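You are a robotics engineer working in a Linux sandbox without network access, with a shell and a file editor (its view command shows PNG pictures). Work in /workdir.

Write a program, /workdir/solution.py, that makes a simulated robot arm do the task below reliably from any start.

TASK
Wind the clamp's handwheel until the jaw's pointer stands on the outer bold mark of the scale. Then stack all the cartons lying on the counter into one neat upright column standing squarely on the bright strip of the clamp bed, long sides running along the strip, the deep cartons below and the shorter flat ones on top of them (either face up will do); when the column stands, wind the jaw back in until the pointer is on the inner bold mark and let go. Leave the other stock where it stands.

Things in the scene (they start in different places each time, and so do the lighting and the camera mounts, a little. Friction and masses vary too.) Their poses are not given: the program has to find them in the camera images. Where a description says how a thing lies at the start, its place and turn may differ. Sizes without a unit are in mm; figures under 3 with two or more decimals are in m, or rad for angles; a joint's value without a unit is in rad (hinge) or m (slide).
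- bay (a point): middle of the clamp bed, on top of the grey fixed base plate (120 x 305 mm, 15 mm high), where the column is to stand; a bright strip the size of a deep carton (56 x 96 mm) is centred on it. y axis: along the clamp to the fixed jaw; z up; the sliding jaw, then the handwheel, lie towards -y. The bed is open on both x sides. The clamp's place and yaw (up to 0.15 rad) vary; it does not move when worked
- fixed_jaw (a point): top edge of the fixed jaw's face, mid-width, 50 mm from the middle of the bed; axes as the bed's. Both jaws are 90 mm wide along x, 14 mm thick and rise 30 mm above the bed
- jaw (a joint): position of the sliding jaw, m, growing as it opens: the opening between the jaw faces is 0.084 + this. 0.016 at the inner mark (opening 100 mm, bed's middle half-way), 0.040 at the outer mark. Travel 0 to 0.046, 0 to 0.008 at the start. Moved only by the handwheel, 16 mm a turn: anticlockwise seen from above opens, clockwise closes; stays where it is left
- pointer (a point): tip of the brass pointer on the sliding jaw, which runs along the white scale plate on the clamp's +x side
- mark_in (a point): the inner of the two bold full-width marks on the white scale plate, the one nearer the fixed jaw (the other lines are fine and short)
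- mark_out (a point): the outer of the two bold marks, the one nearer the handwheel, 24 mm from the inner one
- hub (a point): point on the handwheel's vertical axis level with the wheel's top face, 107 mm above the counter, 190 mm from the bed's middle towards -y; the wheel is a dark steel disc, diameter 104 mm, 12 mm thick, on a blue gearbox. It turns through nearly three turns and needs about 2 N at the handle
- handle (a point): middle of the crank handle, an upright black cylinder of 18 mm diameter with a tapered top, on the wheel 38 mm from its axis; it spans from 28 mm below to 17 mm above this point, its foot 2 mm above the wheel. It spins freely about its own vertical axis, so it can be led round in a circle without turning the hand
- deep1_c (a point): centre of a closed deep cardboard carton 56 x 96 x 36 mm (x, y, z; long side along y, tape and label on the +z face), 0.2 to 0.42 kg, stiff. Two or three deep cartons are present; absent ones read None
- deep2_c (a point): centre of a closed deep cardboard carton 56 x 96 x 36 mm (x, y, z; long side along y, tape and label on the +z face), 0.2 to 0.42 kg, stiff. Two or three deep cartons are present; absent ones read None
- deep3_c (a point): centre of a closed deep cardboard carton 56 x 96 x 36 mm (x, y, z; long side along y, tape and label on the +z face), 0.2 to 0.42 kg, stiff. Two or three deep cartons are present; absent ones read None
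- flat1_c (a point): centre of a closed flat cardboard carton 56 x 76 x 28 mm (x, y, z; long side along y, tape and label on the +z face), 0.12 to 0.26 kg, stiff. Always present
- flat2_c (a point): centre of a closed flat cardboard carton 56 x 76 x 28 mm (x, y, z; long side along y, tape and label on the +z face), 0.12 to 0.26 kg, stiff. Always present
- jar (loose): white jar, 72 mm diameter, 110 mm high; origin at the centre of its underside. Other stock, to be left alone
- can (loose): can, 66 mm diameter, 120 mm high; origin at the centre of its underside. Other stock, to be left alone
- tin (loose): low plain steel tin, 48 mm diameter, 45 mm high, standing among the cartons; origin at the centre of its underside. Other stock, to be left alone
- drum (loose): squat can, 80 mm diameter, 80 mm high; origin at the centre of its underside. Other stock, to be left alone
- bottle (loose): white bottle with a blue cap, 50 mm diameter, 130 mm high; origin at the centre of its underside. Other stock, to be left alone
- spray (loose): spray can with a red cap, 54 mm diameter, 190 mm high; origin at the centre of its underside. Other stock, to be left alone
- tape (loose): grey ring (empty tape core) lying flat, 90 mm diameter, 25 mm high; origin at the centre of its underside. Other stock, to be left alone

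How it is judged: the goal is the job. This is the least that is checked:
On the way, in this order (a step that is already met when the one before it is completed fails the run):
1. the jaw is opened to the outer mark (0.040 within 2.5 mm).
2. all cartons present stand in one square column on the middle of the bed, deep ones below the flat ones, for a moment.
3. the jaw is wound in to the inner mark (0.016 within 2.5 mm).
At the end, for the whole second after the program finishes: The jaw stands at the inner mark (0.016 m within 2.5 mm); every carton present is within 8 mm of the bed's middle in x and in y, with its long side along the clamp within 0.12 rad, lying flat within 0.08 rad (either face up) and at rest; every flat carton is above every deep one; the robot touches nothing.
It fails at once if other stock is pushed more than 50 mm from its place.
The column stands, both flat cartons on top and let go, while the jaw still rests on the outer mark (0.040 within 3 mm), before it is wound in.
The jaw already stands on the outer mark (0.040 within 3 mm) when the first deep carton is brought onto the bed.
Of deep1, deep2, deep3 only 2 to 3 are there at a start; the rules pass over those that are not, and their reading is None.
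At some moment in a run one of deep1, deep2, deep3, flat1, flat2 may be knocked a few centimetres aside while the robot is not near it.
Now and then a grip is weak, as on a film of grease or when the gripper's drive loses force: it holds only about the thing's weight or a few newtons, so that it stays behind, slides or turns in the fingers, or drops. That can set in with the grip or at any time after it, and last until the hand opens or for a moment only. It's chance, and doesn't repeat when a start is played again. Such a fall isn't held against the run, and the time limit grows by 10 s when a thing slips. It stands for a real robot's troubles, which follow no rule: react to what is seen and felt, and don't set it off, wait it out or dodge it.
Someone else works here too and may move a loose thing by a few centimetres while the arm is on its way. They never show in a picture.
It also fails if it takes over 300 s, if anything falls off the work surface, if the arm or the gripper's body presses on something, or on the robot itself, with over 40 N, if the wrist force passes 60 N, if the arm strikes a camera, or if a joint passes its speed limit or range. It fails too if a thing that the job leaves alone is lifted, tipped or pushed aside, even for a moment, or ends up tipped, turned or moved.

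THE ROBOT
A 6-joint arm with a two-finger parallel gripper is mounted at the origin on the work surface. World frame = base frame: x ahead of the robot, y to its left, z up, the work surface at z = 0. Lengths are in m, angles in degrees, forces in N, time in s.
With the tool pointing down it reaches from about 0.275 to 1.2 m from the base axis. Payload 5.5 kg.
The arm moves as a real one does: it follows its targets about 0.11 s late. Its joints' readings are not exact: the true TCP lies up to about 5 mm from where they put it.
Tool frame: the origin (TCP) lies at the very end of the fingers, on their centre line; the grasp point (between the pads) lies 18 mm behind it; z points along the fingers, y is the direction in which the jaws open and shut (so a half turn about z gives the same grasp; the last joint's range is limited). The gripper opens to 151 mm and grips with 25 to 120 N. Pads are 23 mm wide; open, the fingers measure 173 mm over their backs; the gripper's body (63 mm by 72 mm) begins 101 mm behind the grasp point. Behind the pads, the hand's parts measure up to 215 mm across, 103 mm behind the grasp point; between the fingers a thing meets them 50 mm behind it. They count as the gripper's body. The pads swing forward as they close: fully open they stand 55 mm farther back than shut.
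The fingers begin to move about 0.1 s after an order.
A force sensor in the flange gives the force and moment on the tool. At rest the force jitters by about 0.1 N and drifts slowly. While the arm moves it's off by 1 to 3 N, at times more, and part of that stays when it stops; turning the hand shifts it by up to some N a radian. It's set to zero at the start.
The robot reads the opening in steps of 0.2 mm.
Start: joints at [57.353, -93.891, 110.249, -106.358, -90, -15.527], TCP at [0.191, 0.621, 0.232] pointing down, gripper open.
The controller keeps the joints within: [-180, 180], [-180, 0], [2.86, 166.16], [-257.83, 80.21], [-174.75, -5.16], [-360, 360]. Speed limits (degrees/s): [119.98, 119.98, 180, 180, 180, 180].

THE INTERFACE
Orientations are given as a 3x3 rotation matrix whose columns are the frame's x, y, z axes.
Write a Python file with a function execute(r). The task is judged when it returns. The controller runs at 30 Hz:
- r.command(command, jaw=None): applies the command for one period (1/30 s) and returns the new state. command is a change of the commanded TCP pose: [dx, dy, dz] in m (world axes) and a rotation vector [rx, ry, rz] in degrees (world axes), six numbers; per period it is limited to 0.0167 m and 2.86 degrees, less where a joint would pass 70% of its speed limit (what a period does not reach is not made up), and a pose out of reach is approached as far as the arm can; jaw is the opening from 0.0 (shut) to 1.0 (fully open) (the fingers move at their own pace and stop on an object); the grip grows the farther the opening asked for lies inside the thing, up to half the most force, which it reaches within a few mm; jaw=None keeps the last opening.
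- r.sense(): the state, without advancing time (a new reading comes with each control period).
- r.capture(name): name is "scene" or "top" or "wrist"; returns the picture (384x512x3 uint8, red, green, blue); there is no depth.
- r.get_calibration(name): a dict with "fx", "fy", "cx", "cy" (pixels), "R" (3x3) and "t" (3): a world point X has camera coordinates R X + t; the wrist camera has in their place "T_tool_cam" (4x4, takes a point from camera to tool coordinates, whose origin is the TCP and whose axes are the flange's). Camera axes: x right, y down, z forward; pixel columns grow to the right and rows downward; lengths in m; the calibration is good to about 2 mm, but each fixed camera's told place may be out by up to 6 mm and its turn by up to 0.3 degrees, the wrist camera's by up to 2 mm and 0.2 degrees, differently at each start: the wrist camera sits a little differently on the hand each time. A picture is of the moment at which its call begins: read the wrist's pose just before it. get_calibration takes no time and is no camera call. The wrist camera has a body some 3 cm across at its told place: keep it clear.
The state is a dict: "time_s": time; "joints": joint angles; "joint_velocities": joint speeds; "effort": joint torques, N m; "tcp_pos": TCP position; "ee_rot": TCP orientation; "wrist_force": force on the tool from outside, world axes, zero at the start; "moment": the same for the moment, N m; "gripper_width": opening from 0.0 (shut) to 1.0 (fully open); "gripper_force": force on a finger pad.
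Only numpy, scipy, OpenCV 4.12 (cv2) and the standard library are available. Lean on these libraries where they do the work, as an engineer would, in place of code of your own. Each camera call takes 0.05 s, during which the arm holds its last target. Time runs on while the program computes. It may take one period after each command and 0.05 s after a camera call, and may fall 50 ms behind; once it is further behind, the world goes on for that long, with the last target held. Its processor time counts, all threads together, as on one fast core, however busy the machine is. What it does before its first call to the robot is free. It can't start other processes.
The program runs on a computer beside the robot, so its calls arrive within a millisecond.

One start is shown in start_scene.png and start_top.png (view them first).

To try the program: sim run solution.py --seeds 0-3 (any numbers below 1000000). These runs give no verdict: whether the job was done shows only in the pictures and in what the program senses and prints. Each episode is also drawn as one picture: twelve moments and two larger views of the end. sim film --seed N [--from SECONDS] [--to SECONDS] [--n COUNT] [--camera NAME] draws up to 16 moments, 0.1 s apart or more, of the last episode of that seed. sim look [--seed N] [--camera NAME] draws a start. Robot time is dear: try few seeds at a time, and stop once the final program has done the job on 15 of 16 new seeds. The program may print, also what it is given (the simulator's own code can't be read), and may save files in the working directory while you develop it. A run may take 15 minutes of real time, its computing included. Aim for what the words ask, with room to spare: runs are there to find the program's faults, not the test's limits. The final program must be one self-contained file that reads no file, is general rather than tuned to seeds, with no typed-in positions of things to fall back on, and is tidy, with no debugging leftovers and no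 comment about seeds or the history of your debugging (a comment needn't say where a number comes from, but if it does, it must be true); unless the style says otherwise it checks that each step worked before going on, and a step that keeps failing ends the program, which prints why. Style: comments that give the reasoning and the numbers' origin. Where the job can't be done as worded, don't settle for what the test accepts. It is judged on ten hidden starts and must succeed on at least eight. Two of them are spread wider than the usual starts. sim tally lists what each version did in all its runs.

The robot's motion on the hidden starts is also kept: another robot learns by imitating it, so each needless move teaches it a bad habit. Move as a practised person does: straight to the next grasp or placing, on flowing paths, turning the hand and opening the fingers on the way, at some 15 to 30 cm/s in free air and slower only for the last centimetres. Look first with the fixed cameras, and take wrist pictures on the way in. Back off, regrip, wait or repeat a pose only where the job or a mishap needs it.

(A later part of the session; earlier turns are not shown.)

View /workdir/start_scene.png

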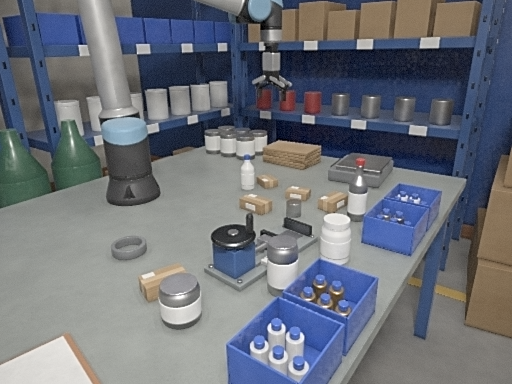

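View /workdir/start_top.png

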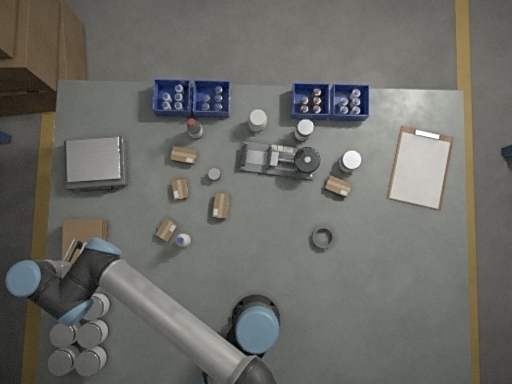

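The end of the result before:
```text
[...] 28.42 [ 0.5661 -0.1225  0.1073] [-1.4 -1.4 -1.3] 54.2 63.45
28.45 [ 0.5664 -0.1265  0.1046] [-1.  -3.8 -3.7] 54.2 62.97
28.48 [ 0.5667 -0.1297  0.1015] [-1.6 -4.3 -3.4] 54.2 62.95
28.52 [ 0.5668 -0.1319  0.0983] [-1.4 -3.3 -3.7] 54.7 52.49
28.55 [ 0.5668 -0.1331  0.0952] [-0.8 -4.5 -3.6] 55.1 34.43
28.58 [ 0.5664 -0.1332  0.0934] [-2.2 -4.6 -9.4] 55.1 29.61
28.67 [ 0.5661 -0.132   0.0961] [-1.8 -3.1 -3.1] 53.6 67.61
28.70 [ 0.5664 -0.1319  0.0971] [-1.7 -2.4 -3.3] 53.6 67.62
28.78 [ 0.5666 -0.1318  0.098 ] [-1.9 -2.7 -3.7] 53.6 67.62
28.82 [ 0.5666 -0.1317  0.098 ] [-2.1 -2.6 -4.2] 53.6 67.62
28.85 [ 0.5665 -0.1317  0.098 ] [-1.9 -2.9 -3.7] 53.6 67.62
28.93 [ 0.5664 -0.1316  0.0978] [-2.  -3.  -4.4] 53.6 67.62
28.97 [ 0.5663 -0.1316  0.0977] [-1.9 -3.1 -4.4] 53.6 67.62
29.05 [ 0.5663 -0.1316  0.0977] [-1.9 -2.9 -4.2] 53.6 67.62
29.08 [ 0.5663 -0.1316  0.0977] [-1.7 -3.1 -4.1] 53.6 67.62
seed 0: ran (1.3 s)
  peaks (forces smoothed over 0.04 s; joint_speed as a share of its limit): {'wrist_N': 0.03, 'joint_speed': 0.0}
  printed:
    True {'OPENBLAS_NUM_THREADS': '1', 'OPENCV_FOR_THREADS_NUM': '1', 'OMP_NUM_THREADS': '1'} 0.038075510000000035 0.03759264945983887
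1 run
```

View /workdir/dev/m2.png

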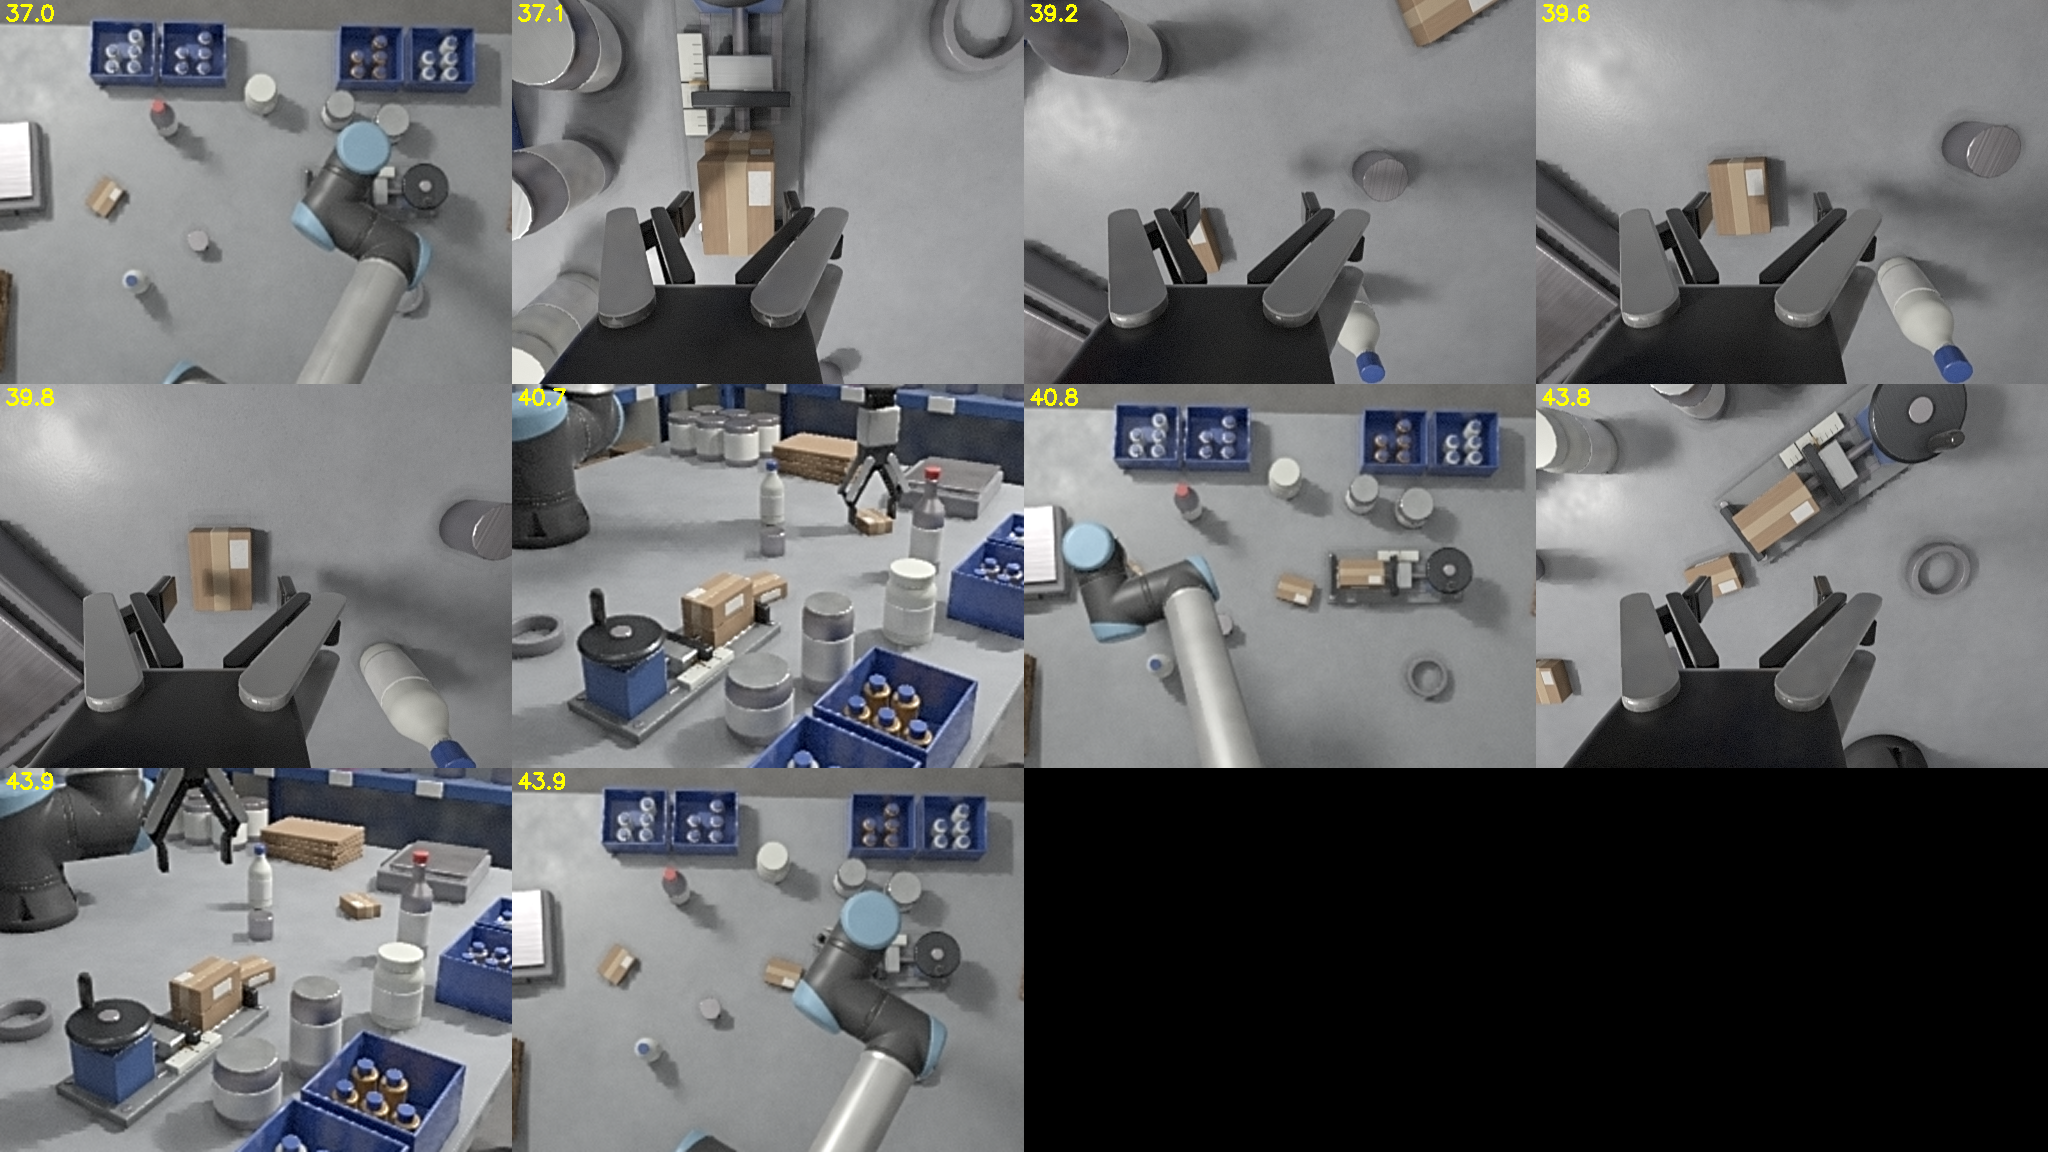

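```bash
cd /workdir/dev; cat > p/70_job.py <<'E'


# ------------------------------------------------------------------ the job

class Mishap(Exception):
    """Something is not as expected near a spot; `lost` is a carton known to have moved."""

    def __init__(self, what, spot, lost=None):
        super().__init__(what)
        self.spot, self.lost = np.array(spot), lost


class Job:
    def __init__(self, robot):
        self.world = World(robot)
        self.arm = Arm(robot)
        self.jaw = None  # the jaw's position, once the pointer has been read
        self.unloaded = None  # what the force sensor read just before the handle was gripped
        self.barred = {}  # carton: the way across it on which the fingers last met something

    def say(self, text):
        print(f"{self.arm.state['time_s']:6.1f} s  {text}")

    def run(self):
        arm, world = self.arm, self.world
        for _ in range(3):
            self.wind(OUTER_MARK)
            self.stack()
            self.wind(INNER_MARK)
            # Leave the handle upwards and towards the column, so that all of it comes into view.
            lookout = np.r_[world.clamp.to_world((0.0, -0.14, 0.21)), arm.lead[3:]]
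            arm.follow([(arm.lead + lift(0.06), DESCENT), (lookout, DESCENT)])
            arm.run()
            try:
                self.check_column([world.look("wrist"), world.look("scene")])
            except Mishap as mishap:
                self.recover(mishap)
            if world.finished():
                return self.say("the column stands and the jaw is on the inner mark")
        raise Failure("the column does not stay in place while the jaw is wound in")

    def glance(self, camera):
        """A picture taken in passing."""
        self.arm.bridge()
        view = self.world.look(camera)
        self.arm.bridge()
        return view

    def approach(self, goal):
        """Set off over the obstacles, to come in along the fingers for the last 6 cm."""
        above = goal - np.r_[0.06 * tool_axes(goal)[:, 2], 0, 0, 0]
        self.arm.follow(self.arm.arch(above, self.world.obstacles()) + [(goal, APPROACH)])

    def descend(self, size):
        """Finish an approach to a thing of that size; False if the hand meets something."""
        arm = self.arm
        unloaded = arm.force
        while arm.busy:
            if (unloaded - arm.force) @ arm.axes[:, 2] > BUMP:
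                arm.halt()
                return False
            if not arm.waypoints and np.linalg.norm((arm.lead - arm.sent)[:3]) < 0.003:
                arm.opening = size + NEARLY_SHUT  # the fingers start 0.1 s late, as the arm arrives
            arm.tick()
        return True

    # ---- the handwheel

    def wind(self, mark):
        """Wind the pointer onto a mark and let go."""
        arm, world = self.arm, self.world
        for _ in range(6):
            angle = self.take_handle()
            for _ in range(3):
                if angle is None:
                    break
                angle = self.crank(angle, (mark - self.jaw) / JAW_PER_RAD)
                reading = world.clamp.read_jaw(world.look("wrist"))
                if reading is None:
                    self.say("the pointer cannot be read")
                    continue
                self.jaw = reading
                self.say(f"pointer at {1000 * reading:.1f} mm, wanted at {1000 * mark:.0f}")
                if abs(reading - mark) < 0.0012:  # half of what is allowed
                    return arm.release(HANDLE_OPENING)
            arm.release(HANDLE_OPENING)
        raise Failure("the pointer cannot be brought onto its mark")

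    def take_handle(self):
        """Grip the handle. Returns the crank's angle, or None after a miss."""
        arm, world = self.arm, self.world

        def pose():
            # With the camera on the clamp's +x side, its wide view takes in scale and bed.
            foot = world.clamp.handle(CRANK_ANGLES[world.handle_evidence.argmax()])
            return np.r_[foot + 0.012 * UP, 0, 0, world.clamp.yaw + 0.2]

        first = self.jaw is None
        if np.linalg.norm(arm.tcp - world.clamp.to_world(HUB)) < 0.07:
            # Another try: the fingers hide the handle until the hand has risen.
            arm.follow([(arm.lead + lift(0.10), DESCENT)])
            arm.run()
            world.handle_evidence += world.clamp.handle_scores(world.look("scene"))
        goal, views = pose(), []
        self.approach(goal)
        self.open_when_clear(HANDLE_OPENING)
        while arm.path_left() > 0.45:  # the first way here leads over the cartons
            self.follow_things(self.glance("wrist"), world.cartons, world.stock)
            further = max(arm.path_left() - 0.12, 0.45)
            arm.run(lambda: arm.path_left() <= further)
        for distance in (0.30, 0.21, 0.13) if first else (0.13,):
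            arm.run_to_within(distance)
            view = self.glance("wrist")
            if first and world.refine_clamp(views + [view]):
                views.append(view)
            arm.tick()
            world.handle_evidence += world.clamp.handle_scores(view)
            change, goal = pose() - goal, pose()
            if np.linalg.norm(change[:3]) < 0.1 * distance:
                arm.shift(change)
            else:
                self.approach(goal)
        if first:
            readings = [r for r in map(world.clamp.read_jaw, views) if r is not None]
            if not readings:
                raise Failure("the wrist camera cannot make out the clamp and its pointer")
            self.jaw = np.mean(readings[-2:])
        arm.run_to_within(0.06)
        if self.descend(2 * HANDLE_RADIUS):
            self.unloaded = arm.force
            if arm.grip(2 * HANDLE_RADIUS):
                return CRANK_ANGLES[world.handle_evidence.argmax()]
        self.say("missed the handle")
        world.handle_evidence *= 0.3
        return None

    def crank(self, angle, turn):
        """Lead the handle round by `turn`. Returns its new angle, or None if it got away.

        The hub is known to a millimetre or two and the arm is stiff, so the
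        circle's place and radius give way to the force along the crank.
        """
        arm, clamp = self.arm, self.world.clamp
        start, hub = arm.lead, clamp.to_world(HUB)
        give, wider, rate, done, held = np.zeros(3), 0.0, 0.0, 0.0, True
        while done < abs(turn):
            load = arm.force - self.unloaded
            if arm.empty() or np.linalg.norm(load) > 42:  # 60 N would end the run
                arm.halt()
                self.say("the handle slipped out" if arm.empty() else "the wheel binds")
                held = False
                break
            # Under strain go slower, which gives the circle time to yield.
            wanted = CRANK_RATE * np.interp(np.linalg.norm(load), (18, 32), (1, 0.3))
            rate += np.clip(wanted - rate, *np.multiply((-2, 1), CRANK_ACCELERATION * PERIOD))
            rate = min(rate, np.sqrt(2 * CRANK_ACCELERATION * (abs(turn) - done)))
            done = min(done + rate * PERIOD, abs(turn))
            handle = clamp.handle(angle + np.sign(turn) * done)
            outward = unit(handle - hub)
            pull = beyond_noise(load @ unit((arm.tcp - hub) * (1, 1, 0)))
            give += YIELD * (0.75 * pull * outward + 0.25 * beyond_noise(load[2]) * UP)
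            wider += YIELD * 0.25 * pull
            arm.hold(start + np.r_[handle + wider * outward + give - clamp.handle(angle), 0, 0, 0])
        for _ in range(3):  # the arm's lag
            arm.tick()
        angle += np.sign(turn) * done
        self.jaw += np.sign(turn) * done * JAW_PER_RAD
        # The wheel stays where it is left; a handle that got away is somewhere near.
        spread = 0.1 if held else 0.6
        self.world.handle_evidence = 0.5 * np.exp(-(wrap(CRANK_ANGLES - angle) / spread) ** 2)
        return angle if held else None

    # ---- the cartons

    def stack(self):
        mishaps = 0
        while not self.world.finished():
            if self.arm.state["time_s"] > 280:
                raise Failure("the column is not finished and time has run out")
            try:
                self.place(self.pick(self.next_grasp()))
            except Mishap as mishap:
                mishaps += 1
                if mishaps > 15:
                    raise Failure(f"too many mishaps; the last: {mishap}") from mishap
                self.recover(mishap)

    def next_grasp(self):
        """Whatever clutters the bed, from the top down; else the handiest of the kind due."""
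        world = self.world
        column = world.column()
        loose = [carton for carton in world.cartons if carton not in column]
        uncovered = [low for low in loose if not any(carton.rests_on(low) for carton in loose)]
        wanted = ([carton for carton in loose if world.on_bed(carton)]
                  or [carton for carton in loose if carton.kind == world.due(column)])
        # If none of those can be gripped, a carton on or beside them has to make room.
        near = [carton for carton in loose
                if any(np.linalg.norm((carton.centre - c.centre)[:2]) < 0.12 for c in wanted)]

        def effort(grasp):  # the lowest carton fits between the jaws only if held by its sides
            way = np.linalg.norm(grasp.carton.centre - self.arm.tcp)
            return 0.02 * grasp.cost + way + (grasp.across and not column)

        for cartons, barred in ((wanted, self.barred), (wanted, {}), (near, {})):
            grasps = [choose_grasp(world, c, barred.get(c)) for c in cartons if c in uncovered]
            if any(grasps):
                return min(filter(None, grasps), key=effort)
        # A closer look may show that there is room after all.
        raise Mishap("no carton that is due can be gripped safely", wanted[0].centre, wanted[0])

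    def open_when_clear(self, opening):
        """Set the fingers on the way, once they have risen past what they last held."""
        clear = min(self.arm.tcp[2] + 0.04, max(pose[2] for pose, _ in self.arm.waypoints) - 0.02)
        self.arm.run(lambda: self.arm.tcp[2] > min(clear, 0.21) or self.arm.path_left() < 0.08)
        self.arm.opening = opening

    def follow_things(self, view, cartons, stock):
        """Update those of them that a wrist picture shows, without holding up the arm."""
        for carton in cartons:
            self.world.track(carton, view)
            self.arm.tick()
        for thing in stock:
            thing.track(view)
        self.arm.tick()

    def grasp_pose(self, grasp):
        """Of the two like ways round, the one with less turning, both now and at the clamp."""
        now = self.arm.lead[5]
        pose = grasp.pose(now)
        there = self.world.clamp.yaw + (0 if grasp.across else np.pi / 2)

        def turning(yaw):
            placed = yaw + wrap(there - yaw, np.pi)
            return abs(yaw - now) + 0.6 * abs(placed)  # the wheel is worked at a yaw near zero

        pose[5] = min(pose[5] + np.pi * np.arange(-1, 2), key=turning)
        return pose

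    def pick(self, grasp):
        """Go and grip a carton, watching it on the way in. Returns the grasp used."""
        arm, world, carton = self.arm, self.world, grasp.carton
        goal = self.grasp_pose(grasp)
        self.approach(goal)
        self.open_when_clear(grasp.opening)
        # On the bed it has just been measured, and has no outline against the other cartons.
        # Otherwise the second picture is as late as still leaves room to stop above it.
        distances, seen = deque([] if world.on_bed(carton) else [0.17, 0.09]), False
        for _ in range(6):
            if not distances:
                break
            arm.run_to_within(distances.popleft())
            view = self.glance("wrist")
            found = world.track(carton, view)
            seen = seen or found
            if carton.level and (found is False or not (seen or distances)):
                arm.halt()
                raise Mishap("a carton is not where it was", carton.centre, carton)
            self.follow_things(view, [], [thing for thing in world.stock
                                          if np.linalg.norm(thing.xy - carton.centre[:2]) < 0.18])
            if hand_clearance(grasp.pose(0.0), grasp.opening, world.obstacles(carton)) < 0.007:
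                grasp = choose_grasp(world, carton)
                if not grasp:
                    arm.halt()
                    raise Mishap("there is no room for the fingers", carton.centre, carton)
                arm.opening = grasp.opening
            change = grasp.pose(goal[5]) - goal
            goal = goal + change
            if np.linalg.norm(change[:3]) < 0.8 * grasp.gap and abs(change[5]) < 0.12:
                arm.shift(change)
            else:
                self.say("the carton or its neighbours have moved; aiming anew")
                if not distances:
                    arm.halt()
                self.approach(goal)
                distances = deque([0.075])
        if not self.descend(grasp.size):
            self.barred[carton] = grasp.across
            raise Mishap("the fingers met something", carton.centre, carton)
        try:
            # The fingers take a moment to close: time enough to see that the column is still fit.
            if world.column() and not world.on_bed(carton):
                self.check_column([world.look("scene"), world.look("top")])
            if not arm.grip(grasp.size):
                raise Mishap("the fingers have no hold on the carton", carton.centre, carton)
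        except Mishap:
            arm.release(grasp.opening)
            raise
        self.barred.pop(carton, None)
        return grasp

    def place(self, grasp):
        """Carry the gripped carton to the column, or to a free spot if it cannot go there yet."""
        world, carton = self.world, grasp.carton
        column = world.column()
        load = Load(self, grasp)
        bed_clear = not any(world.on_bed(c) for c in world.others(carton) if c not in column)
        if not (bed_clear and carton.kind == world.due(column) and grasp.pitch == 0
                and (column or grasp.across == 0)):
            return load.lay_aside()
        try:
            load.set_down(world.slot(carton.kind, column), column)
        except Mishap as mishap:
            if mishap.lost is not carton:
                self.say(f"{mishap}; putting the carton down")
                load.lay_aside()
            raise
        self.say(f"{carton.kind} carton set on the column")

        # On the way up, look at it, and at the cartons still to come.
        self.arm.follow([(self.arm.lead + lift(0.05), DESCENT)])
        self.check_column([self.glance("wrist")])
        world.align_on(carton, self.glance("scene"))
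        if not world.finished():
            top = self.glance("top")
            for other in world.others(carton):
                if other not in column:
                    world.track(other, top)

    def check_column(self, views, held=None):
        """Raise a Mishap unless the column stands as built.

        Whatever shifts a carton takes the ones above along, so the top one is
        measured closely, in the first view; the rest need only look right.
        """
        world = self.world
        column = [carton for carton in world.column() if carton is not held]
        if held:
            for view in views:
                view.paint(view.clear, held.corners(0.02), 0)
        if not any(world.faults(view, column) for view in views):
            seen = world.measure(column[-1], views[:1], ON_COLUMN)
            print("      ", views[0].name, np.round(1000 * world.clamp.to_local(seen.centre), 1))  # DEV
            if views[0].name == "wrist":
                column[-1].take_pose(seen)
            if world.in_place(seen, column[:-1]):
                return
        raise Mishap("the column is not as it should be", world.clamp.bay)

    def recover(self, mishap):
        """Find out how things lie now."""
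        self.say(f"{mishap}; looking again")
        arm, world, lost = self.arm, self.world, mishap.lost
        if lost:
            # Mostly it lies flat right under the hand, and one look from a little higher will do.
            arm.follow([(arm.lead + lift(max(0.09 - arm.lead[2], 0.03)), DESCENT)])
            arm.run()
            guess = lying_flat(lost.kind, lost.centre, lost.heading, world.floor)
            if not world.on_bed(guess) and world.track(lost, world.look("wrist"), guess, 0.92):
                return
        # Else look at the place from two sides, a quarter turn apart, from above all the stock.
        height = max(0.22, max(carton.centre[2] for carton in world.others(lost)) + 0.09)
        yaw = arm.lead[5]
        side = np.sign((arm.tcp - mishap.spot) @ rot_z(yaw)[:, 1]) or 1
        views = []
        for yaw in (yaw, yaw - np.copysign(np.pi / 2, yaw)):
            xy = (mishap.spot + rot_z(yaw) @ (-0.05, 0.11 * side, 0))[:2]
            xy *= max(1, 0.34 / np.linalg.norm(xy))  # no nearer to the base than it reaches easily
            arm.follow(arm.arch(np.r_[xy, height, 0, 0, yaw], world.obstacles(lost)))
            arm.run()
            views.append(world.look("wrist"))
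            self.follow_things(views[-1], [], world.stock)
        scene = world.look("scene")
        world.explain(views + [scene, world.look("top")], mishap.spot, lost)
        for carton in sorted(world.cartons, key=lambda carton: -carton.centre[2]) * 2:
            if carton.level and world.on_bed(carton):
                carton.take_pose(world.measure(carton, views, ON_COLUMN))
        for c in world.cartons: print("      ", c.kind, np.round(1000 * world.clamp.to_local(c.centre), 1), np.round(c.axes[2], 2), round(wrap(c.heading - world.clamp.yaw, np.pi), 3))  # DEV
        if world.column():
            world.align_on(world.column()[-1], scene)


class Load:
    """A carton in the fingers."""

    def __init__(self, job, grasp):
        self.job, self.arm, self.world = job, job.arm, job.world
        self.carton, self.size = grasp.carton, grasp.size
        # Its pose in the tool frame; the pads have centred and squared it between them.
        self.centre = (self.carton.centre - self.arm.tcp) @ self.arm.axes * (1, 0, 1)
        self.axes = tool_axes(self.arm.lead).T @ self.carton.axes

    def carried(self, tcp, axes):
        return Carton(self.carton.kind, tcp + axes @ self.centre, axes @ self.axes)

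    def lay_aside(self):
        spot, jaws = self.world.free_spot(self.carton), self.arm.axes[:, 1]
        lengthways = abs(self.axes[1, 1]) > 0.7
        yaw = np.arctan2(jaws[1], jaws[0]) + lengthways * np.pi / 2
        self.set_down(lying_flat(self.carton.kind, spot, yaw, self.world.floor))
        self.job.say(f"{self.carton.kind} carton laid on the counter")

    def set_off(self, slot, lowest, doubt):
        """Plan the way to a slot, where it may touch down `doubt` early. Returns the hand's goal."""
        arm = self.arm
        # Of the four like ways to lie there, take the one with the hand upright and least turned.
        turns = [slot.axes * (a, b, a * b) @ self.axes.T for a, b in product((1, -1), repeat=2)]
        axes = max(turns, key=lambda axes: axes[:, 1] @ arm.axes[:, 1] - 3 * axes[2, 2])
        goal = tool_pose(slot.centre - axes @ self.centre, axes, arm.lead[5])
        if np.linalg.norm(goal[3:5]) > MOST_TILT:  # it has swung on end: stand it down as it is
            goal[3:5] = 0
            goal[2] += (slot.corners()[:, 2].min()
                        - self.carried(goal[:3], tool_axes(goal)).corners()[:, 2].min())
        # The lowest has only 2 mm to the fixed jaw, so it passes that jaw's top further off.
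        aside = np.r_[-0.006 * slot.axes[:, 1] * lowest, 0, 0, 0]
        # It is carried 15 mm higher than it needs, in case it sags in a weak grip.
        hang = arm.tcp[2] - self.carton.corners()[:, 2].min() + 0.015
        arm.follow(arm.arch(goal + aside + lift(0.05), self.world.obstacles(self.carton), hang)
                   + [(goal + aside + lift(doubt + 0.012), APPROACH),
                      (goal + aside * (doubt > 0.01) + lift(doubt), LOWERING),
                      (goal + lift(0.004), TOUCH), (goal - lift(0.012), TOUCH)])
        return goal

    def set_down(self, slot, column=None):
        """Carry it to a slot, on `column` or else on the counter; feel it touch down; let go."""
        arm, carton = self.arm, self.carton
        start = arm.tcp
        goal = self.set_off(slot, column == [], 0.004)
        to_look, to_check = True, bool(column)
        pad_force, unsettled = None, 0
        weights = deque([arm.force[2]], 12)  # the sensor wanders, so compare with a moment ago
        while arm.busy or unsettled:
            arm.tick()
            if arm.empty():
                arm.halt()
                raise Mishap("the carton slipped out of the fingers", carton.centre, carton)
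            carton.take_pose(self.carried(arm.tcp, arm.axes))
            away, above = np.linalg.norm((arm.tcp - goal[:3])[:2]), arm.tcp[2] - goal[2]
            if pad_force is None:
                if np.linalg.norm(arm.tcp - start) > 0.008:  # lifted off
                    pad_force = arm.pad_force
            elif away < 0.02 and above < 0.045 and arm.force[2] - np.median(weights) > TOUCHDOWN:
                if not unsettled and arm.path_left() < 0.06:
                    break
            elif abs(arm.pad_force - pad_force) > 1.5:
                # That force is steady to a fraction of a newton unless the carton moves in the pads.
                pad_force, unsettled = arm.pad_force, 5
                if away < 0.05 and arm.busy:
                    arm.halt()
            elif unsettled:
                unsettled -= 1
                if not unsettled:
                    goal = self.set_off(slot, column == [], 0.008 if self.look() else 0.018)
            elif to_look and away < 0.10:
                to_look = False
                if self.look():
                    goal = self.set_off(slot, column == [], 0.008)
            elif to_check and away < 0.04:
                to_check = False
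                view = self.job.glance("scene")
                carton.take_pose(self.carried(view.tcp, view.tool))
                self.job.check_column([view], carton)
            weights.append(arm.force[2])
        arm.halt()
        print("       touch", round(1000 * (arm.tcp[2] - goal[2]), 1))  # DEV
        if arm.tcp[2] - goal[2] > 0.022 and column is not None:
            raise Mishap("the carton met something on its way down", slot.centre)
        carton.take_pose(slot)
        room = hand_clearance(arm.lead, self.size + 2 * GAPS[0], self.world.obstacles(carton))
        arm.release(self.size + 2 * GAPS[0 if room > 0.006 else -1])

    def look(self):
        """Measure how it sits between the pads; True if it has slid or turned."""
        view, carton = self.job.glance("wrist"), self.carton
        before = self.carried(view.tcp, view.tool)
        carton.take_pose(before)
        sight = self.world.sight(view, carton)
        x, y, z = view.tool.T
        overlap, seen = carton.agreement(*sight)
        if overlap < 0.85 and seen > 0.3:  # far out: search coarsely by its colour first
            guesses = [Carton(carton.kind, before.centre + along * x + down * z,
                              Rotation.from_rotvec(pitch * y).as_matrix() @ before.axes)
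                       for along, down, pitch in product((-0.008, 0, 0.008), (0, 0.008, 0.016),
                                                         np.linspace(-1.2, 1.2, 9))]
            best = max(guesses, key=lambda guess: guess.agreement(*sight)[0])
            if best.agreement(*sight)[0] > overlap + 0.08:
                carton.take_pose(best)
        none = np.zeros(3)
        freedom = np.array([np.r_[0.008 * x, none], np.r_[0.016 * z, none], np.r_[none, 0.25 * y]])
        for scale in (1, 0.4):
            carton.take_pose(self.world.measure(carton, [view], scale * freedom))
        slid = np.linalg.norm(carton.centre - before.centre)
        turned = Rotation.from_matrix(carton.axes @ before.axes.T).magnitude()
        print("       held", np.round(1000 * (carton.centre - before.centre) @ view.tool, 1), round(turned, 2), round(overlap, 2), round(seen, 2))  # DEV
        if slid < 0.004 and turned < 0.1:
            return False
        self.job.say(f"the carton slid {1000 * slid:.0f} mm and turned {turned:.2f} rad in the grip")
        self.centre, self.axes = (carton.centre - view.tcp) @ view.tool, view.tool.T @ carton.axes
        carton.take_pose(self.carried(self.arm.tcp, self.arm.axes))
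        return True


def execute(r):
    try:
        Job(r).run()
    except Failure as failure:
        print(f"Stopped: {failure}")
E
python3 - <<'E'
from ed import ed
ed('10',"from copy import copy\n","",("BETWEEN_PADS","WIDE_SEARCH"),"",
"0.007, 0.004)\n","""0.007, 0.004)  # how far successive steps of a fit look for edges
ON_COLUMN = np.diag([0.012, 0.012, 0, 0, 0, 0.15])[[0, 1, 5]]  # x, y and yaw searched on the column
""","GAPS =","NEARLY_SHUT = 0.006  # from this much outside a thing the fingers close gently\nMOST_TILT = 0.9  # beyond this the hand's body comes close to the counter\nGAPS =",
"\n# Speeds","YIELD = 1.3e-5  # m per N and period; stable against 14 N/mm sideways despite the arm's lag\n\n# Speeds")
ed('20',("    def from_tool","    def project"),"")
ed('40',"    def take_pose",'''    @property
    def heading(self):
        return np.arctan2(-self.axes[0, 1], self.axes[1, 1])

    def take_pose''')
ed('50',"def lowest_finger",'''def beyond_noise(force):
    return force - np.clip(force, -2, 2)


def lowest_finger''',
"    @property\n    def width",'''    @property
    def pad_force(self):
        return self.state["gripper_force"]

    @property
    def width''',
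"    def follow(",'''    def run_to_within(self, distance):
        """Go on until the hand is that near the path's end."""
        end = (self.waypoints[-1][0] if self.waypoints else self.lead)[:3]
        self.run(lambda: np.linalg.norm(self.tcp - end) < distance and self.path_left() < distance)

    def follow(''',
('        """Follow the path;',"    def run_to_within"),'''        while self.busy and not until():
            self.tick()

''',
("        # The pads swing forward","    def empty"),'''        # The pads swing forward as they bite, and one may touch first: go gently, and give way.
        self.opening, unloaded = size + NEARLY_SHUT, self.force
        for _ in range(40):
            if self.width < self.opening + 0.012:
                self.opening = max(self.opening - 0.0014, size - SQUEEZE)
            push = beyond_noise((self.force - unloaded) @ self.axes) * (0, 1.5, 0.3)
            self.hold(self.lead + np.r_[YIELD * self.axes @ push, 0, 0, 0])
            if self.pad_force > 35 or self.width < size - 0.006:
                break
        self.opening = size - SQUEEZE
        return self.pad_force > 10 and abs(self.width - size) < 0.005

''',"def arch(self, goal, obstacles, hang, rise)","def arch(self, goal, obstacles, hang=0.0)",
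("        `hang` is how far",'        """\n        start'),'''        `hang` is how far the load reaches below the TCP. The heights are those of a
        string drawn taut over whatever the hand passes near, bowed upwards a little.
''',"start[2] + rise, goal[2]","start[2], goal[2]")
ed('60',("    def column(self)","    def on_bed"),'''    def in_place(self, carton, below):
        """Within 5 mm and 0.08 rad of its slot, which leaves room for errors of measuring."""
        slot = self.slot(self.due(below), below)
        error = abs(self.clamp.to_local(carton.centre) - self.clamp.to_local(slot.centre) * UP)
        return (carton.kind == slot.kind and (error < (0.005, 0.005, 0.010)).all()
                and carton.level and abs(wrap(carton.heading - slot.heading, np.pi)) < 0.08)

    def column(self):
        """The cartons that stand as they should, from the bed up."""
        column = []
        for carton in sorted(self.cartons, key=lambda carton: carton.centre[2]):
            if self.in_place(carton, column):
                column.append(carton)
        return column

    def finished(self):
        return len(self.column()) == len(self.cartons)

''',"    def refine_clamp",'''    def align_on(self, carton, scene):
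        """Shift the side picture onto a carton just measured, so that a later move stands out."""
        seen = self.measure(carton, [scene], ON_COLUMN)
        error = scene.project(seen.centre) - scene.project(carton.centre)
        self.shift["scene"] += np.clip(error, -1.5, 1.5)

    def refine_clamp''',
("    def track(self","    def faults"),'''    def track(self, carton, view, guess=None, least=0.84):
        """Follow a carton that lies as it did (or as guessed), though perhaps pushed aside.

        True if found with at least that overlap, False if not, None if too little
        of its place is in view.
        """
        guess = guess or carton
        sight = self.sight(view, carton)
        if guess.agreement(*sight)[1] < 0.6:
            return None
        patches = cardboard_patches(*sight, guess.centre[2], 0.001) if guess.level else []
        starts = [guess] + [Carton(carton.kind, spot, axes) for spot, yaw in patches
                            if np.linalg.norm(spot - guess.centre) < 0.10
                            for axes in (rot_z(yaw), guess.axes)]
        best = None
        for start in starts:
            fit = start.fitted([sight], SLIDING)
            overlap, seen = fit.agreement(*sight)
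            if overlap > least and seen > 0.6:
                best, least = fit, overlap
                if start is guess and (overlap > 0.93 or view.name != "wrist"):
                    break
        # A fixed camera's word counts only for a move larger than its own error.
        if best and (view.name == "wrist" or np.linalg.norm(best.centre - guess.centre) > 0.012):
            carton.take_pose(best)
        return best is not None

''',("    def measure(","        for view in views:\n            points, pixels"),'''    def measure(self, carton, views, freedom):
        """A carton's pose to a millimetre or two, even in front of other cartons.

        There it has no colour outline, so poses are tried for how well brightness
        edges of either sign suit them as well. `freedom` holds the three largest
        moves to try, each a shift and a rotation vector.
        """
        shares = np.stack(np.meshgrid(*(np.linspace(-1, 1, n) for n in (17, 17, 11))), -1)
        moves = shares.reshape(-1, 3) @ freedom
        steps = np.arange(-32, 32.1, 0.5)  # pixels along each edge's normal
        # Where the pictures say nothing, it stays where it was.
        score = -300 * np.linalg.norm(moves * np.repeat((1, 0.08), 3), axis=1)
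''',"carton.centre)[:, [0, 1, 5]]","carton.centre)",
("        x, y, turn = np.average","    def explain"),'''        return carton.moved(np.average(moves, 0, np.exp((score - score.max()) / 1.5)))

''',"self.slide, self.size = slide, carton.size[across]","self.slide, self.gap, self.size = slide, gap, carton.size[across]",
"barred=()","barred=None","grasp.across in barred","grasp.across == barred","> 0.9\n","> MOST_TILT\n")
ed('40',"    def depth(",'''    def moved(self, step):
        """A copy, shifted and turned about its centre."""
        return Carton(self.kind, self.centre + step[:3],
                      Rotation.from_rotvec(step[3:]).as_matrix() @ self.axes)

    def depth(''',("            step = pose_step(terms, carton.centre","        return carton\n"),"            carton = carton.moved(pose_step(terms, carton.centre, stiffness))\n")
E
sh go.sh 2,5,6,12 || true
```

```text
seed 2: ran (66.95 s, 0.48 s of it while the program computed)
  peaks (forces smoothed over 0.04 s; joint_speed as a share of its limit): {'wrist_N': 30.11, 'joint_speed': 0.45}; upsets: ['deep1 was moved 19 mm at 14.7 s', 'flat2 knocked at 58.8 s']
      11.7 s  pointer at 40.2 mm, wanted at 40
      15.0 s  the carton or its neighbours have moved; aiming anew
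           held [-0.7  0.   0.3] 0.0 0.97 0.61
           touch 0.0
      22.2 s  deep carton set on the column
           wrist [-0.1 -0.  18. ]
      25.1 s  the carton or its neighbours have moved; aiming anew
           scene [-0.5 -1.4 18. ]
           held [-0.3  0.   0.7] 0.01 0.98 0.77
           scene [-0.5 -1.1 18. ]
           touch 0.2
      31.1 s  deep carton set on the column
           wrist [-0.  -0.8 54. ]
      34.0 s  the carton or its neighbours have moved; aiming anew
           scene [-0.  -1.7 54. ]
           held [-0.5  0.  -0.1] 0.0 0.98 0.75
           scene [-0.2 -1.6 54. ]
           touch 0.2
      39.5 s  deep carton set on the column
           wrist [-0.  -0.2 90. ]
      41.5 s  the carton or its neighbours have moved; aiming anew
           scene [-0.4 -1.  90. ]
      43.5 s  the carton slipped out of the fingers; looking again
           scene [-0.4 -1.  90. ]
           held [-0.  -0.   0.3] 0.01 0.96 0.36
           scene [-0.2 -1.1 90. ]
           touch 0.4
      49.2 s  flat carton set on the column
           wrist [  0.  -1. 122.]
      51.5 s  the carton or its neighbours have moved; aiming anew
           scene [ -0.7  -1.3 122. ]
           held [-0.4  0.   0.2] 0.01 0.97 0.83
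           scene [ -0.4  -1.6 122. ]
           touch 0.4
      56.6 s  flat carton set on the column
           wrist [  1.1  -0.1 150. ]
      64.0 s  pointer at 16.2 mm, wanted at 16
           wrist [ -3.7   3.8 150. ]
      65.4 s  the column stands and the jaw is on the inner mark
seed 5: stopped at 181.77 s: the program stopped with an error, or used up its computing time (181.77 s, 9.56 s of it while the program computed)
  peaks (forces smoothed over 0.04 s; joint_speed as a share of its limit): {'wrist_N': 22.8, 'joint_speed': 0.51}; upsets: ['flat2 knocked at 69.3 s']
    Traceback (most recent call last):
      File "/workdir/dev/rec.py", line 1771, in execute
        finally:_pk.dump((q.cal,q.ev),open(f'dev/logs/{name}.pkl','wb'))
                ~~~~~~~~^^^^^^^^^^^^^^^^^^^^^^^^^^^^^^^^^^^^^^^^^^^^^^^^
    OSError: [Errno 27] File too large
      11.1 s  pointer at 40.5 mm, wanted at 40
      13.2 s  a carton is not where it was; looking again
      16.2 s  the carton slipped out of the fingers; looking again
           held [ 0.1 -0.   1.9] 0.01 0.99 0.78
           touch 0.1
      21.2 s  deep carton set on the column
           wrist [ 0. -1. 18.]
           scene [ 0.7 -0.6 18. ]
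           held [-0.1  0.   0.7] 0.0 0.99 0.72
           held [ 0.1 -0.   3.9] 0.0 0.98 0.52
           scene [ 1.4 -0.3 18. ]
           touch 4.1
      29.6 s  deep carton set on the column
           wrist [ 0. -1. 54.]
           scene [-2.3 -2.3 54. ]
           held [ 0.7 -0.   0.3] 0.0 0.98 0.78
           scene [-1.3 -3.1 54. ]
           touch 0.1
      36.2 s  deep carton set on the column
           wrist [ 0. -1. 90.]
           scene [-1.4 -1.6 90. ]
           held [-0.8  0.   1.4] 0.01 0.99 0.86
           scene [-2.2 -1.9 90. ]
           touch 0.4
      42.2 s  flat carton set on the column
           wrist [ -0.1  -0.1 122. ]
           scene [ -0.6  -1.1 122. ]
           held [-0.7  0.   1.3] 0.02 0.99 0.83
           scene [ -0.4  -0.9 122. ]
           touch 0.3
      49.7 s  flat carton set on the column
           wrist [  0.   -1.5 150. ]
      58.7 s  pointer at 16.2 mm, wanted at 16
      60.0 s  the column is not as it should be; looking again
           flat [  2.7  -3.4 154.2] [-0.25  0.07  0.96] 0.038
           flat [  3.   -0.2 122. ] [0. 0. 1.] 0.031
           deep [ 3. -1. 18.] [0. 0. 1.] 0.012
           deep [ 3.6 -2.  54. ] [0. 0. 1.] 0.073
           deep [ 3.9 -3.4 90. ] [0. 0. 1.] 0.069
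      74.4 s  pointer at 40.0 mm, wanted at 40
           held [ 5.  -0.   6.8] 0.15 0.8 0.35
      77.8 s  the carton slid 8 mm and turned 0.15 rad in the grip
           scene [  8.3  -5.1 122. ]
      78.0 s  the column is not as it should be; putting the carton down
           held [-0.1 -0.  -2.6] 0.04 0.95 0.9
           touch 6.6
      80.7 s  flat carton laid on the counter
      80.7 s  the column is not as it should be; looking again
           flat [ 190.7 -116.8   -1. ] [0. 0. 1.] 0.029
           flat [ -0.1   1.1 122. ] [0. 0. 1.] -0.01
           deep [ 2.6  1.1 18. ] [0. 0. 1.] 0.009
           deep [-0.5  1.3 54. ] [0. 0. 1.] 0.078
           deep [ 1.4  0.9 90. ] [0. 0. 1.] 0.029
           scene [  1.9  -0.3 122. ]
           held [ 1.6 -0.  -0.8] 0.01 0.98 0.8
           scene [  1.   -0.3 122. ]
           touch 0.3
      90.7 s  flat carton set on the column
           wrist [ -1.2   0.4 150. ]
      97.8 s  pointer at 16.2 mm, wanted at 16
      99.1 s  the column is not as it should be; looking again
           flat [  1.2  -3.2 152.2] [-0.14  0.01  0.99] 0.003
           flat [  1.6   1.1 122. ] [0. 0. 1.] 0.031
           deep [ 3.4  0.1 18. ] [0. 0. 1.] 0.028
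           deep [ 3.3 -2.  54. ] [0. 0. 1.] 0.091
           deep [ 4.5 -3.5 90. ] [0. 0. 1.] 0.086
     112.7 s  pointer at 39.8 mm, wanted at 40
           held [ 4.  -0.   1.8] 0.03 0.91 0.84
     116.7 s  the carton slid 4 mm and turned 0.03 rad in the grip
           touch 4.0
     118.6 s  flat carton laid on the counter
           held [1.  0.  1.3] 0.01 0.98 0.59
           touch 0.0
     124.2 s  flat carton laid on the counter
           held [6.3 0.  2.2] 0.12 0.91 0.78
     128.5 s  the carton slid 7 mm and turned 0.12 rad in the grip
           touch 2.9
     130.7 s  deep carton laid on the counter
           held [ 8.3 -0.   0.4] 0.15 0.86 0.22
     134.7 s  the carton slid 8 mm and turned 0.15 rad in the grip
           scene [ 6.6 -1.2 18. ]
     134.8 s  the column is not as it should be; putting the carton down
           held [-2.7 -0.   1.2] 0.01 0.93 0.74
           touch 6.0
     137.5 s  deep carton laid on the counter
     137.5 s  the column is not as it should be; looking again
           flat [ 190.7 -116.8   -1. ] [0. 0. 1.] 0.005
           flat [ 89.7 176.8  -1. ] [0. 0. 1.] 0.031
           deep [ 5.3  0.3 18. ] [0. 0. 1.] 0.021
           deep [-49.9 166.9   3. ] [0. 0. 1.] -0.003
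           deep [  66.6 -346.1    3. ] [0. 0. 1.] 0.086
           held [ 2.2  0.  -1.4] 0.01 0.96 0.78
           touch 0.0
     146.0 s  deep carton set on the column
           wrist [-0.2  1.6 18. ]
           scene [ 1.4  0.6 18. ]
           held [ 0.9 -0.  -0.8] 0.0 0.99 0.68
           scene [ 1.6  2.1 18. ]
           touch 0.1
     151.3 s  deep carton set on the column
           wrist [-0.9  0.1 54. ]
           scene [-2.7 -1.2 54. ]
           held [ 1.3 -0.  -0.6] 0.05 0.97 0.78
           scene [-2.5 -1.5 54. ]
           touch 0.3
     159.0 s  deep carton set on the column
           wrist [-1.3 -0.8 90. ]
           scene [-4.9 -0.8 90. ]
           held [ 1.5  0.  -0.2] 0.0 0.96 0.42
           scene [-5.  -0.9 90. ]
           touch 0.3
     164.9 s  flat carton set on the column
           wrist [ -0.1   0.5 122. ]
           scene [ -0.4  -0.2 122. ]
           held [ 2.9  0.  -1.2] 0.14 0.97 0.79
     169.4 s  the carton slid 3 mm and turned 0.14 rad in the grip
           scene [ -1.3  -0.4 122. ]
           touch 6.2
     170.8 s  flat carton set on the column
           wrist [ -1.5  -1.5 150. ]
     177.8 s  pointer at 16.0 mm, wanted at 16
     179.1 s  the column is not as it should be; looking again
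           flat [  1.2  -5.2 153.8] [-0.25  0.08  0.96] 0.03
           flat [  3.1  -2.2 122. ] [0. 0. 1.] 0.064
           deep [ 3.1 -1.3 18. ] [0. 0. 1.] 0.025
           deep [ 4.  -3.6 54. ] [0. 0. 1.] 0.07
           deep [ 3.6 -4.7 90. ] [0. 0. 1.] 0.068
    Stopped: the column does not stay in place while the jaw is wound in
seed 6: ran (81.28 s, 7.65 s of it while the program computed)
  peaks (forces smoothed over 0.04 s; joint_speed as a share of its limit): {'wrist_N': 17.73, 'joint_speed': 0.46}; upsets: ['deep1 knocked at 28.9 s']
      11.5 s  pointer at 40.0 mm, wanted at 40
      12.9 s  the carton or its neighbours have moved; aiming anew
           held [ 0.6 -0.   2.7] 0.01 0.98 0.84
           touch 0.2
      18.3 s  deep carton set on the column
           wrist [-0.1  0.5 18. ]
           scene [-0.1  0.5 18. ]
      22.1 s  the carton slipped out of the fingers; looking again
           scene [-0.2  0.5 18. ]
           held [ 0.4 -0.   1.9] 0.01 0.99 0.62
           scene [-0.1  0.4 18. ]
           touch 0.3
      27.5 s  deep carton set on the column
           wrist [-0.1  0.3 54. ]
      30.8 s  the column is not as it should be; looking again
           flat [-24.8 172.   -1.5] [-0.  0.  1.] 1.495
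           flat [-214.2  483.8   -1. ] [-0.  0.  1.] -1.114
           deep [ 37.9 104.   24.6] [-0.31 -0.41  0.86] 0.506
           deep [ 17.  339.8   3. ] [-0. -0.  1.] -0.175
           deep [-0.1  0.5 18. ] [0. 0. 1.] 0.001
           held [-0.7 -0.   5.6] 0.05 0.98 0.55
      45.9 s  the carton slid 6 mm and turned 0.05 rad in the grip
           scene [ 0.2  0.7 18. ]
           touch -7.1
      48.8 s  deep carton set on the column
           wrist [ 1.3 -1.6 54. ]
           scene [ 0.3 -1.3 54. ]
           held [ 0.1 -0.   1.3] 0.01 0.97 0.68
           scene [ 1.5 -2.5 54. ]
           touch 0.2
      55.4 s  deep carton set on the column
           wrist [ 0. -1. 90.]
           scene [-1.9 -0.2 90. ]
           held [0.7 0.  1.5] 0.0 0.97 0.82
           scene [-2.4 -0.2 90. ]
           touch -0.0
      62.4 s  flat carton set on the column
           wrist [  0.1  -2.4 122. ]
           scene [ -1.6  -1.8 122. ]
           held [ 0.7 -0.   2.5] 0.01 0.97 0.83
           scene [ -1.6  -2.5 122. ]
           touch 0.4
      71.1 s  flat carton set on the column
           wrist [  0.1  -2.5 150. ]
      78.5 s  pointer at 16.0 mm, wanted at 16
           wrist [  0.   -2.3 150. ]
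      79.8 s  the column stands and the jaw is on the inner mark
seed 12: stopped at 153.61 s: the program stopped with an error, or used up its computing time (153.61 s, 2.79 s of it while the program computed)
  peaks (forces smoothed over 0.04 s; joint_speed as a share of its limit): {'wrist_N': 18.24, 'joint_speed': 0.51}; upsets: ['deep2 knocked at 19.3 s']
    Traceback (most recent call last):
      File "/workdir/dev/rec.py", line 1771, in execute
        finally:_pk.dump((q.cal,q.ev),open(f'dev/logs/{name}.pkl','wb'))
                ~~~~~~~~^^^^^^^^^^^^^^^^^^^^^^^^^^^^^^^^^^^^^^^^^^^^^^^^
    OSError: [Errno 27] File too large
      10.7 s  pointer at 40.5 mm, wanted at 40
           held [1.  0.  0.5] 0.02 0.98 0.84
           touch 0.3
      17.9 s  deep carton set on the column
           wrist [ 1.  -1.4 18. ]
      19.5 s  the carton or its neighbours have moved; aiming anew
      20.6 s  the column is not as it should be; looking again
           flat [116.2 221.5  -1. ] [-0.  0.  1.] -1.196
           flat [ 37.7 332.4  -1. ] [-0. -0.  1.] 0.774
           deep [-30. 237.   3.] [ 0. -0.  1.] 0.819
           deep [75.3  3.8 17.6] [0.08 0.09 0.99] -0.011
           deep [-209.9  306.7    3. ] [-0.  0.  1.] 1.567
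           held [ 0.5 -0.   3.9] 0.05 0.96 0.82
           touch 14.3
      29.3 s  deep carton set on the column
           wrist [-5.4 -4.6 18. ]
      29.4 s  the column is not as it should be; looking again
           flat [116.2 221.5  -1. ] [-0.  0.  1.] -1.196
           flat [ 37.7 332.4  -1. ] [-0. -0.  1.] 0.774
           deep [-30. 237.   3.] [ 0. -0.  1.] 0.819
           deep [-3.8 -4.7 18. ] [0. 0. 1.] 0.003
           deep [-209.9  306.7    3. ] [-0.  0.  1.] 1.567
           scene [-3.9 -4.5 18. ]
           held [ 0.9 -0.  -2.5] 0.03 0.97 0.77
           scene [-3.6 -4.4 18. ]
           touch 0.1
      38.2 s  deep carton set on the column
           wrist [ 0.6 -1.6 54. ]
           scene [-1.1 -1.2 54. ]
           held [-0.5  0.   1.5] 0.01 0.99 0.81
           scene [-0.8 -1.6 54. ]
           touch 0.6
      45.9 s  deep carton set on the column
           wrist [-0.1  0.5 90. ]
           scene [-0.7  0.8 90. ]
           held [ 0.8 -0.  -0.6] 0.01 0.94 0.43
           scene [-0.7  0.8 90. ]
           touch 0.2
      53.3 s  flat carton set on the column
           wrist [ -1.5  -0.9 122. ]
      55.1 s  the carton or its neighbours have moved; aiming anew
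           scene [ -1.4  -0.6 122. ]
           held [ 0.8 -0.  -0.2] 0.0 0.96 0.36
           scene [ -1.3  -0.8 122. ]
           touch 0.3
      60.1 s  flat carton set on the column
           wrist [ -1.5  -1.1 150. ]
      67.2 s  pointer at 16.2 mm, wanted at 16
      68.5 s  the column is not as it should be; looking again
           flat [  3.5  -1.6 122. ] [0. 0. 1.] 0.066
           flat [  2.8   0.8 150. ] [0. 0. 1.] 0.0
           deep [ 4.3 -1.9 54. ] [0. 0. 1.] 0.065
           deep [-0.7 -6.1 18. ] [0. 0. 1.] -0.004
           deep [ 1.4  0.8 90. ] [0. 0. 1.] -0.018
      79.2 s  pointer at 39.5 mm, wanted at 40
           held [ 1.5 -0.  -1.4] 0.01 0.95 0.49
           touch 0.1
      85.0 s  flat carton laid on the counter
           held [3.8 0.  1.8] 0.0 0.92 0.83
      90.0 s  the carton slid 4 mm and turned 0.00 rad in the grip
           touch -1.7
      92.1 s  flat carton laid on the counter
           held [ 1.5 -0.  -1.8] 0.0 0.97 0.78
           touch 0.1
      99.6 s  deep carton laid on the counter
           held [ 5.  -0.   2.5] 0.02 0.93 0.75
     104.9 s  the carton slid 6 mm and turned 0.02 rad in the grip
           touch -2.5
     107.5 s  deep carton laid on the counter
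           held [ 5.3 -0.  -2.7] 0.01 0.9 0.78
     111.5 s  the carton slid 6 mm and turned 0.01 rad in the grip
           touch 2.9
     113.2 s  deep carton set on the column
           wrist [-1.4 -2.1 18. ]
           scene [-2.4 -2.  18. ]
           held [ 1.1  0.  -0.6] 0.01 0.97 0.78
           scene [-2.2 -1.6 18. ]
           touch 0.3
     121.3 s  deep carton set on the column
           wrist [-1.6 -0.2 54. ]
           scene [-2.  -1.3 54. ]
           held [ 1.1  0.  -2.8] 0.01 0.97 0.78
           scene [-1.6 -1.8 54. ]
           touch 0.2
     128.9 s  deep carton set on the column
           wrist [-1.6  0.2 90. ]
           scene [-2.1 -0.3 90. ]
           held [ 1.2  0.  -0.8] 0.0 0.94 0.38
           scene [-1.8 -0.7 90. ]
           touch 0.3
     134.7 s  flat carton set on the column
           wrist [ -1.6   0.1 122. ]
           scene [ -2.    0.7 122. ]
           held [ 0.   0.  -1.2] 0.0 0.95 0.83
           scene [ -1.7  -0.1 122. ]
           touch 0.5
     142.7 s  flat carton set on the column
           wrist [ -1.5  -1.2 150. ]
     149.7 s  pointer at 16.5 mm, wanted at 16
     150.9 s  the column is not as it should be; looking again
           flat [  1.2  -3.  151.9] [-0.01  0.02  1.  ] -0.001
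           flat [ -0.7   0.5 122. ] [0. 0. 1.] 0.044
           deep [ 3.5 -4.1 54. ] [0. 0. 1.] 0.073
           deep [ 3.1 -3.5 18. ] [0. 0. 1.] 0.041
           deep [ 1.9 -1.1 90. ] [0. 0. 1.] -0.004
     153.5 s  the column stands and the jaw is on the inner mark
seed 2 drawn, picture: /workdir/pics/film_18_2.png
seed 5 drawn, picture: /workdir/pics/film_18_5.png
seed 6 drawn, picture: /workdir/pics/film_18_6.png
seed 12 drawn, picture: /workdir/pics/film_18_12.png
4 run
```

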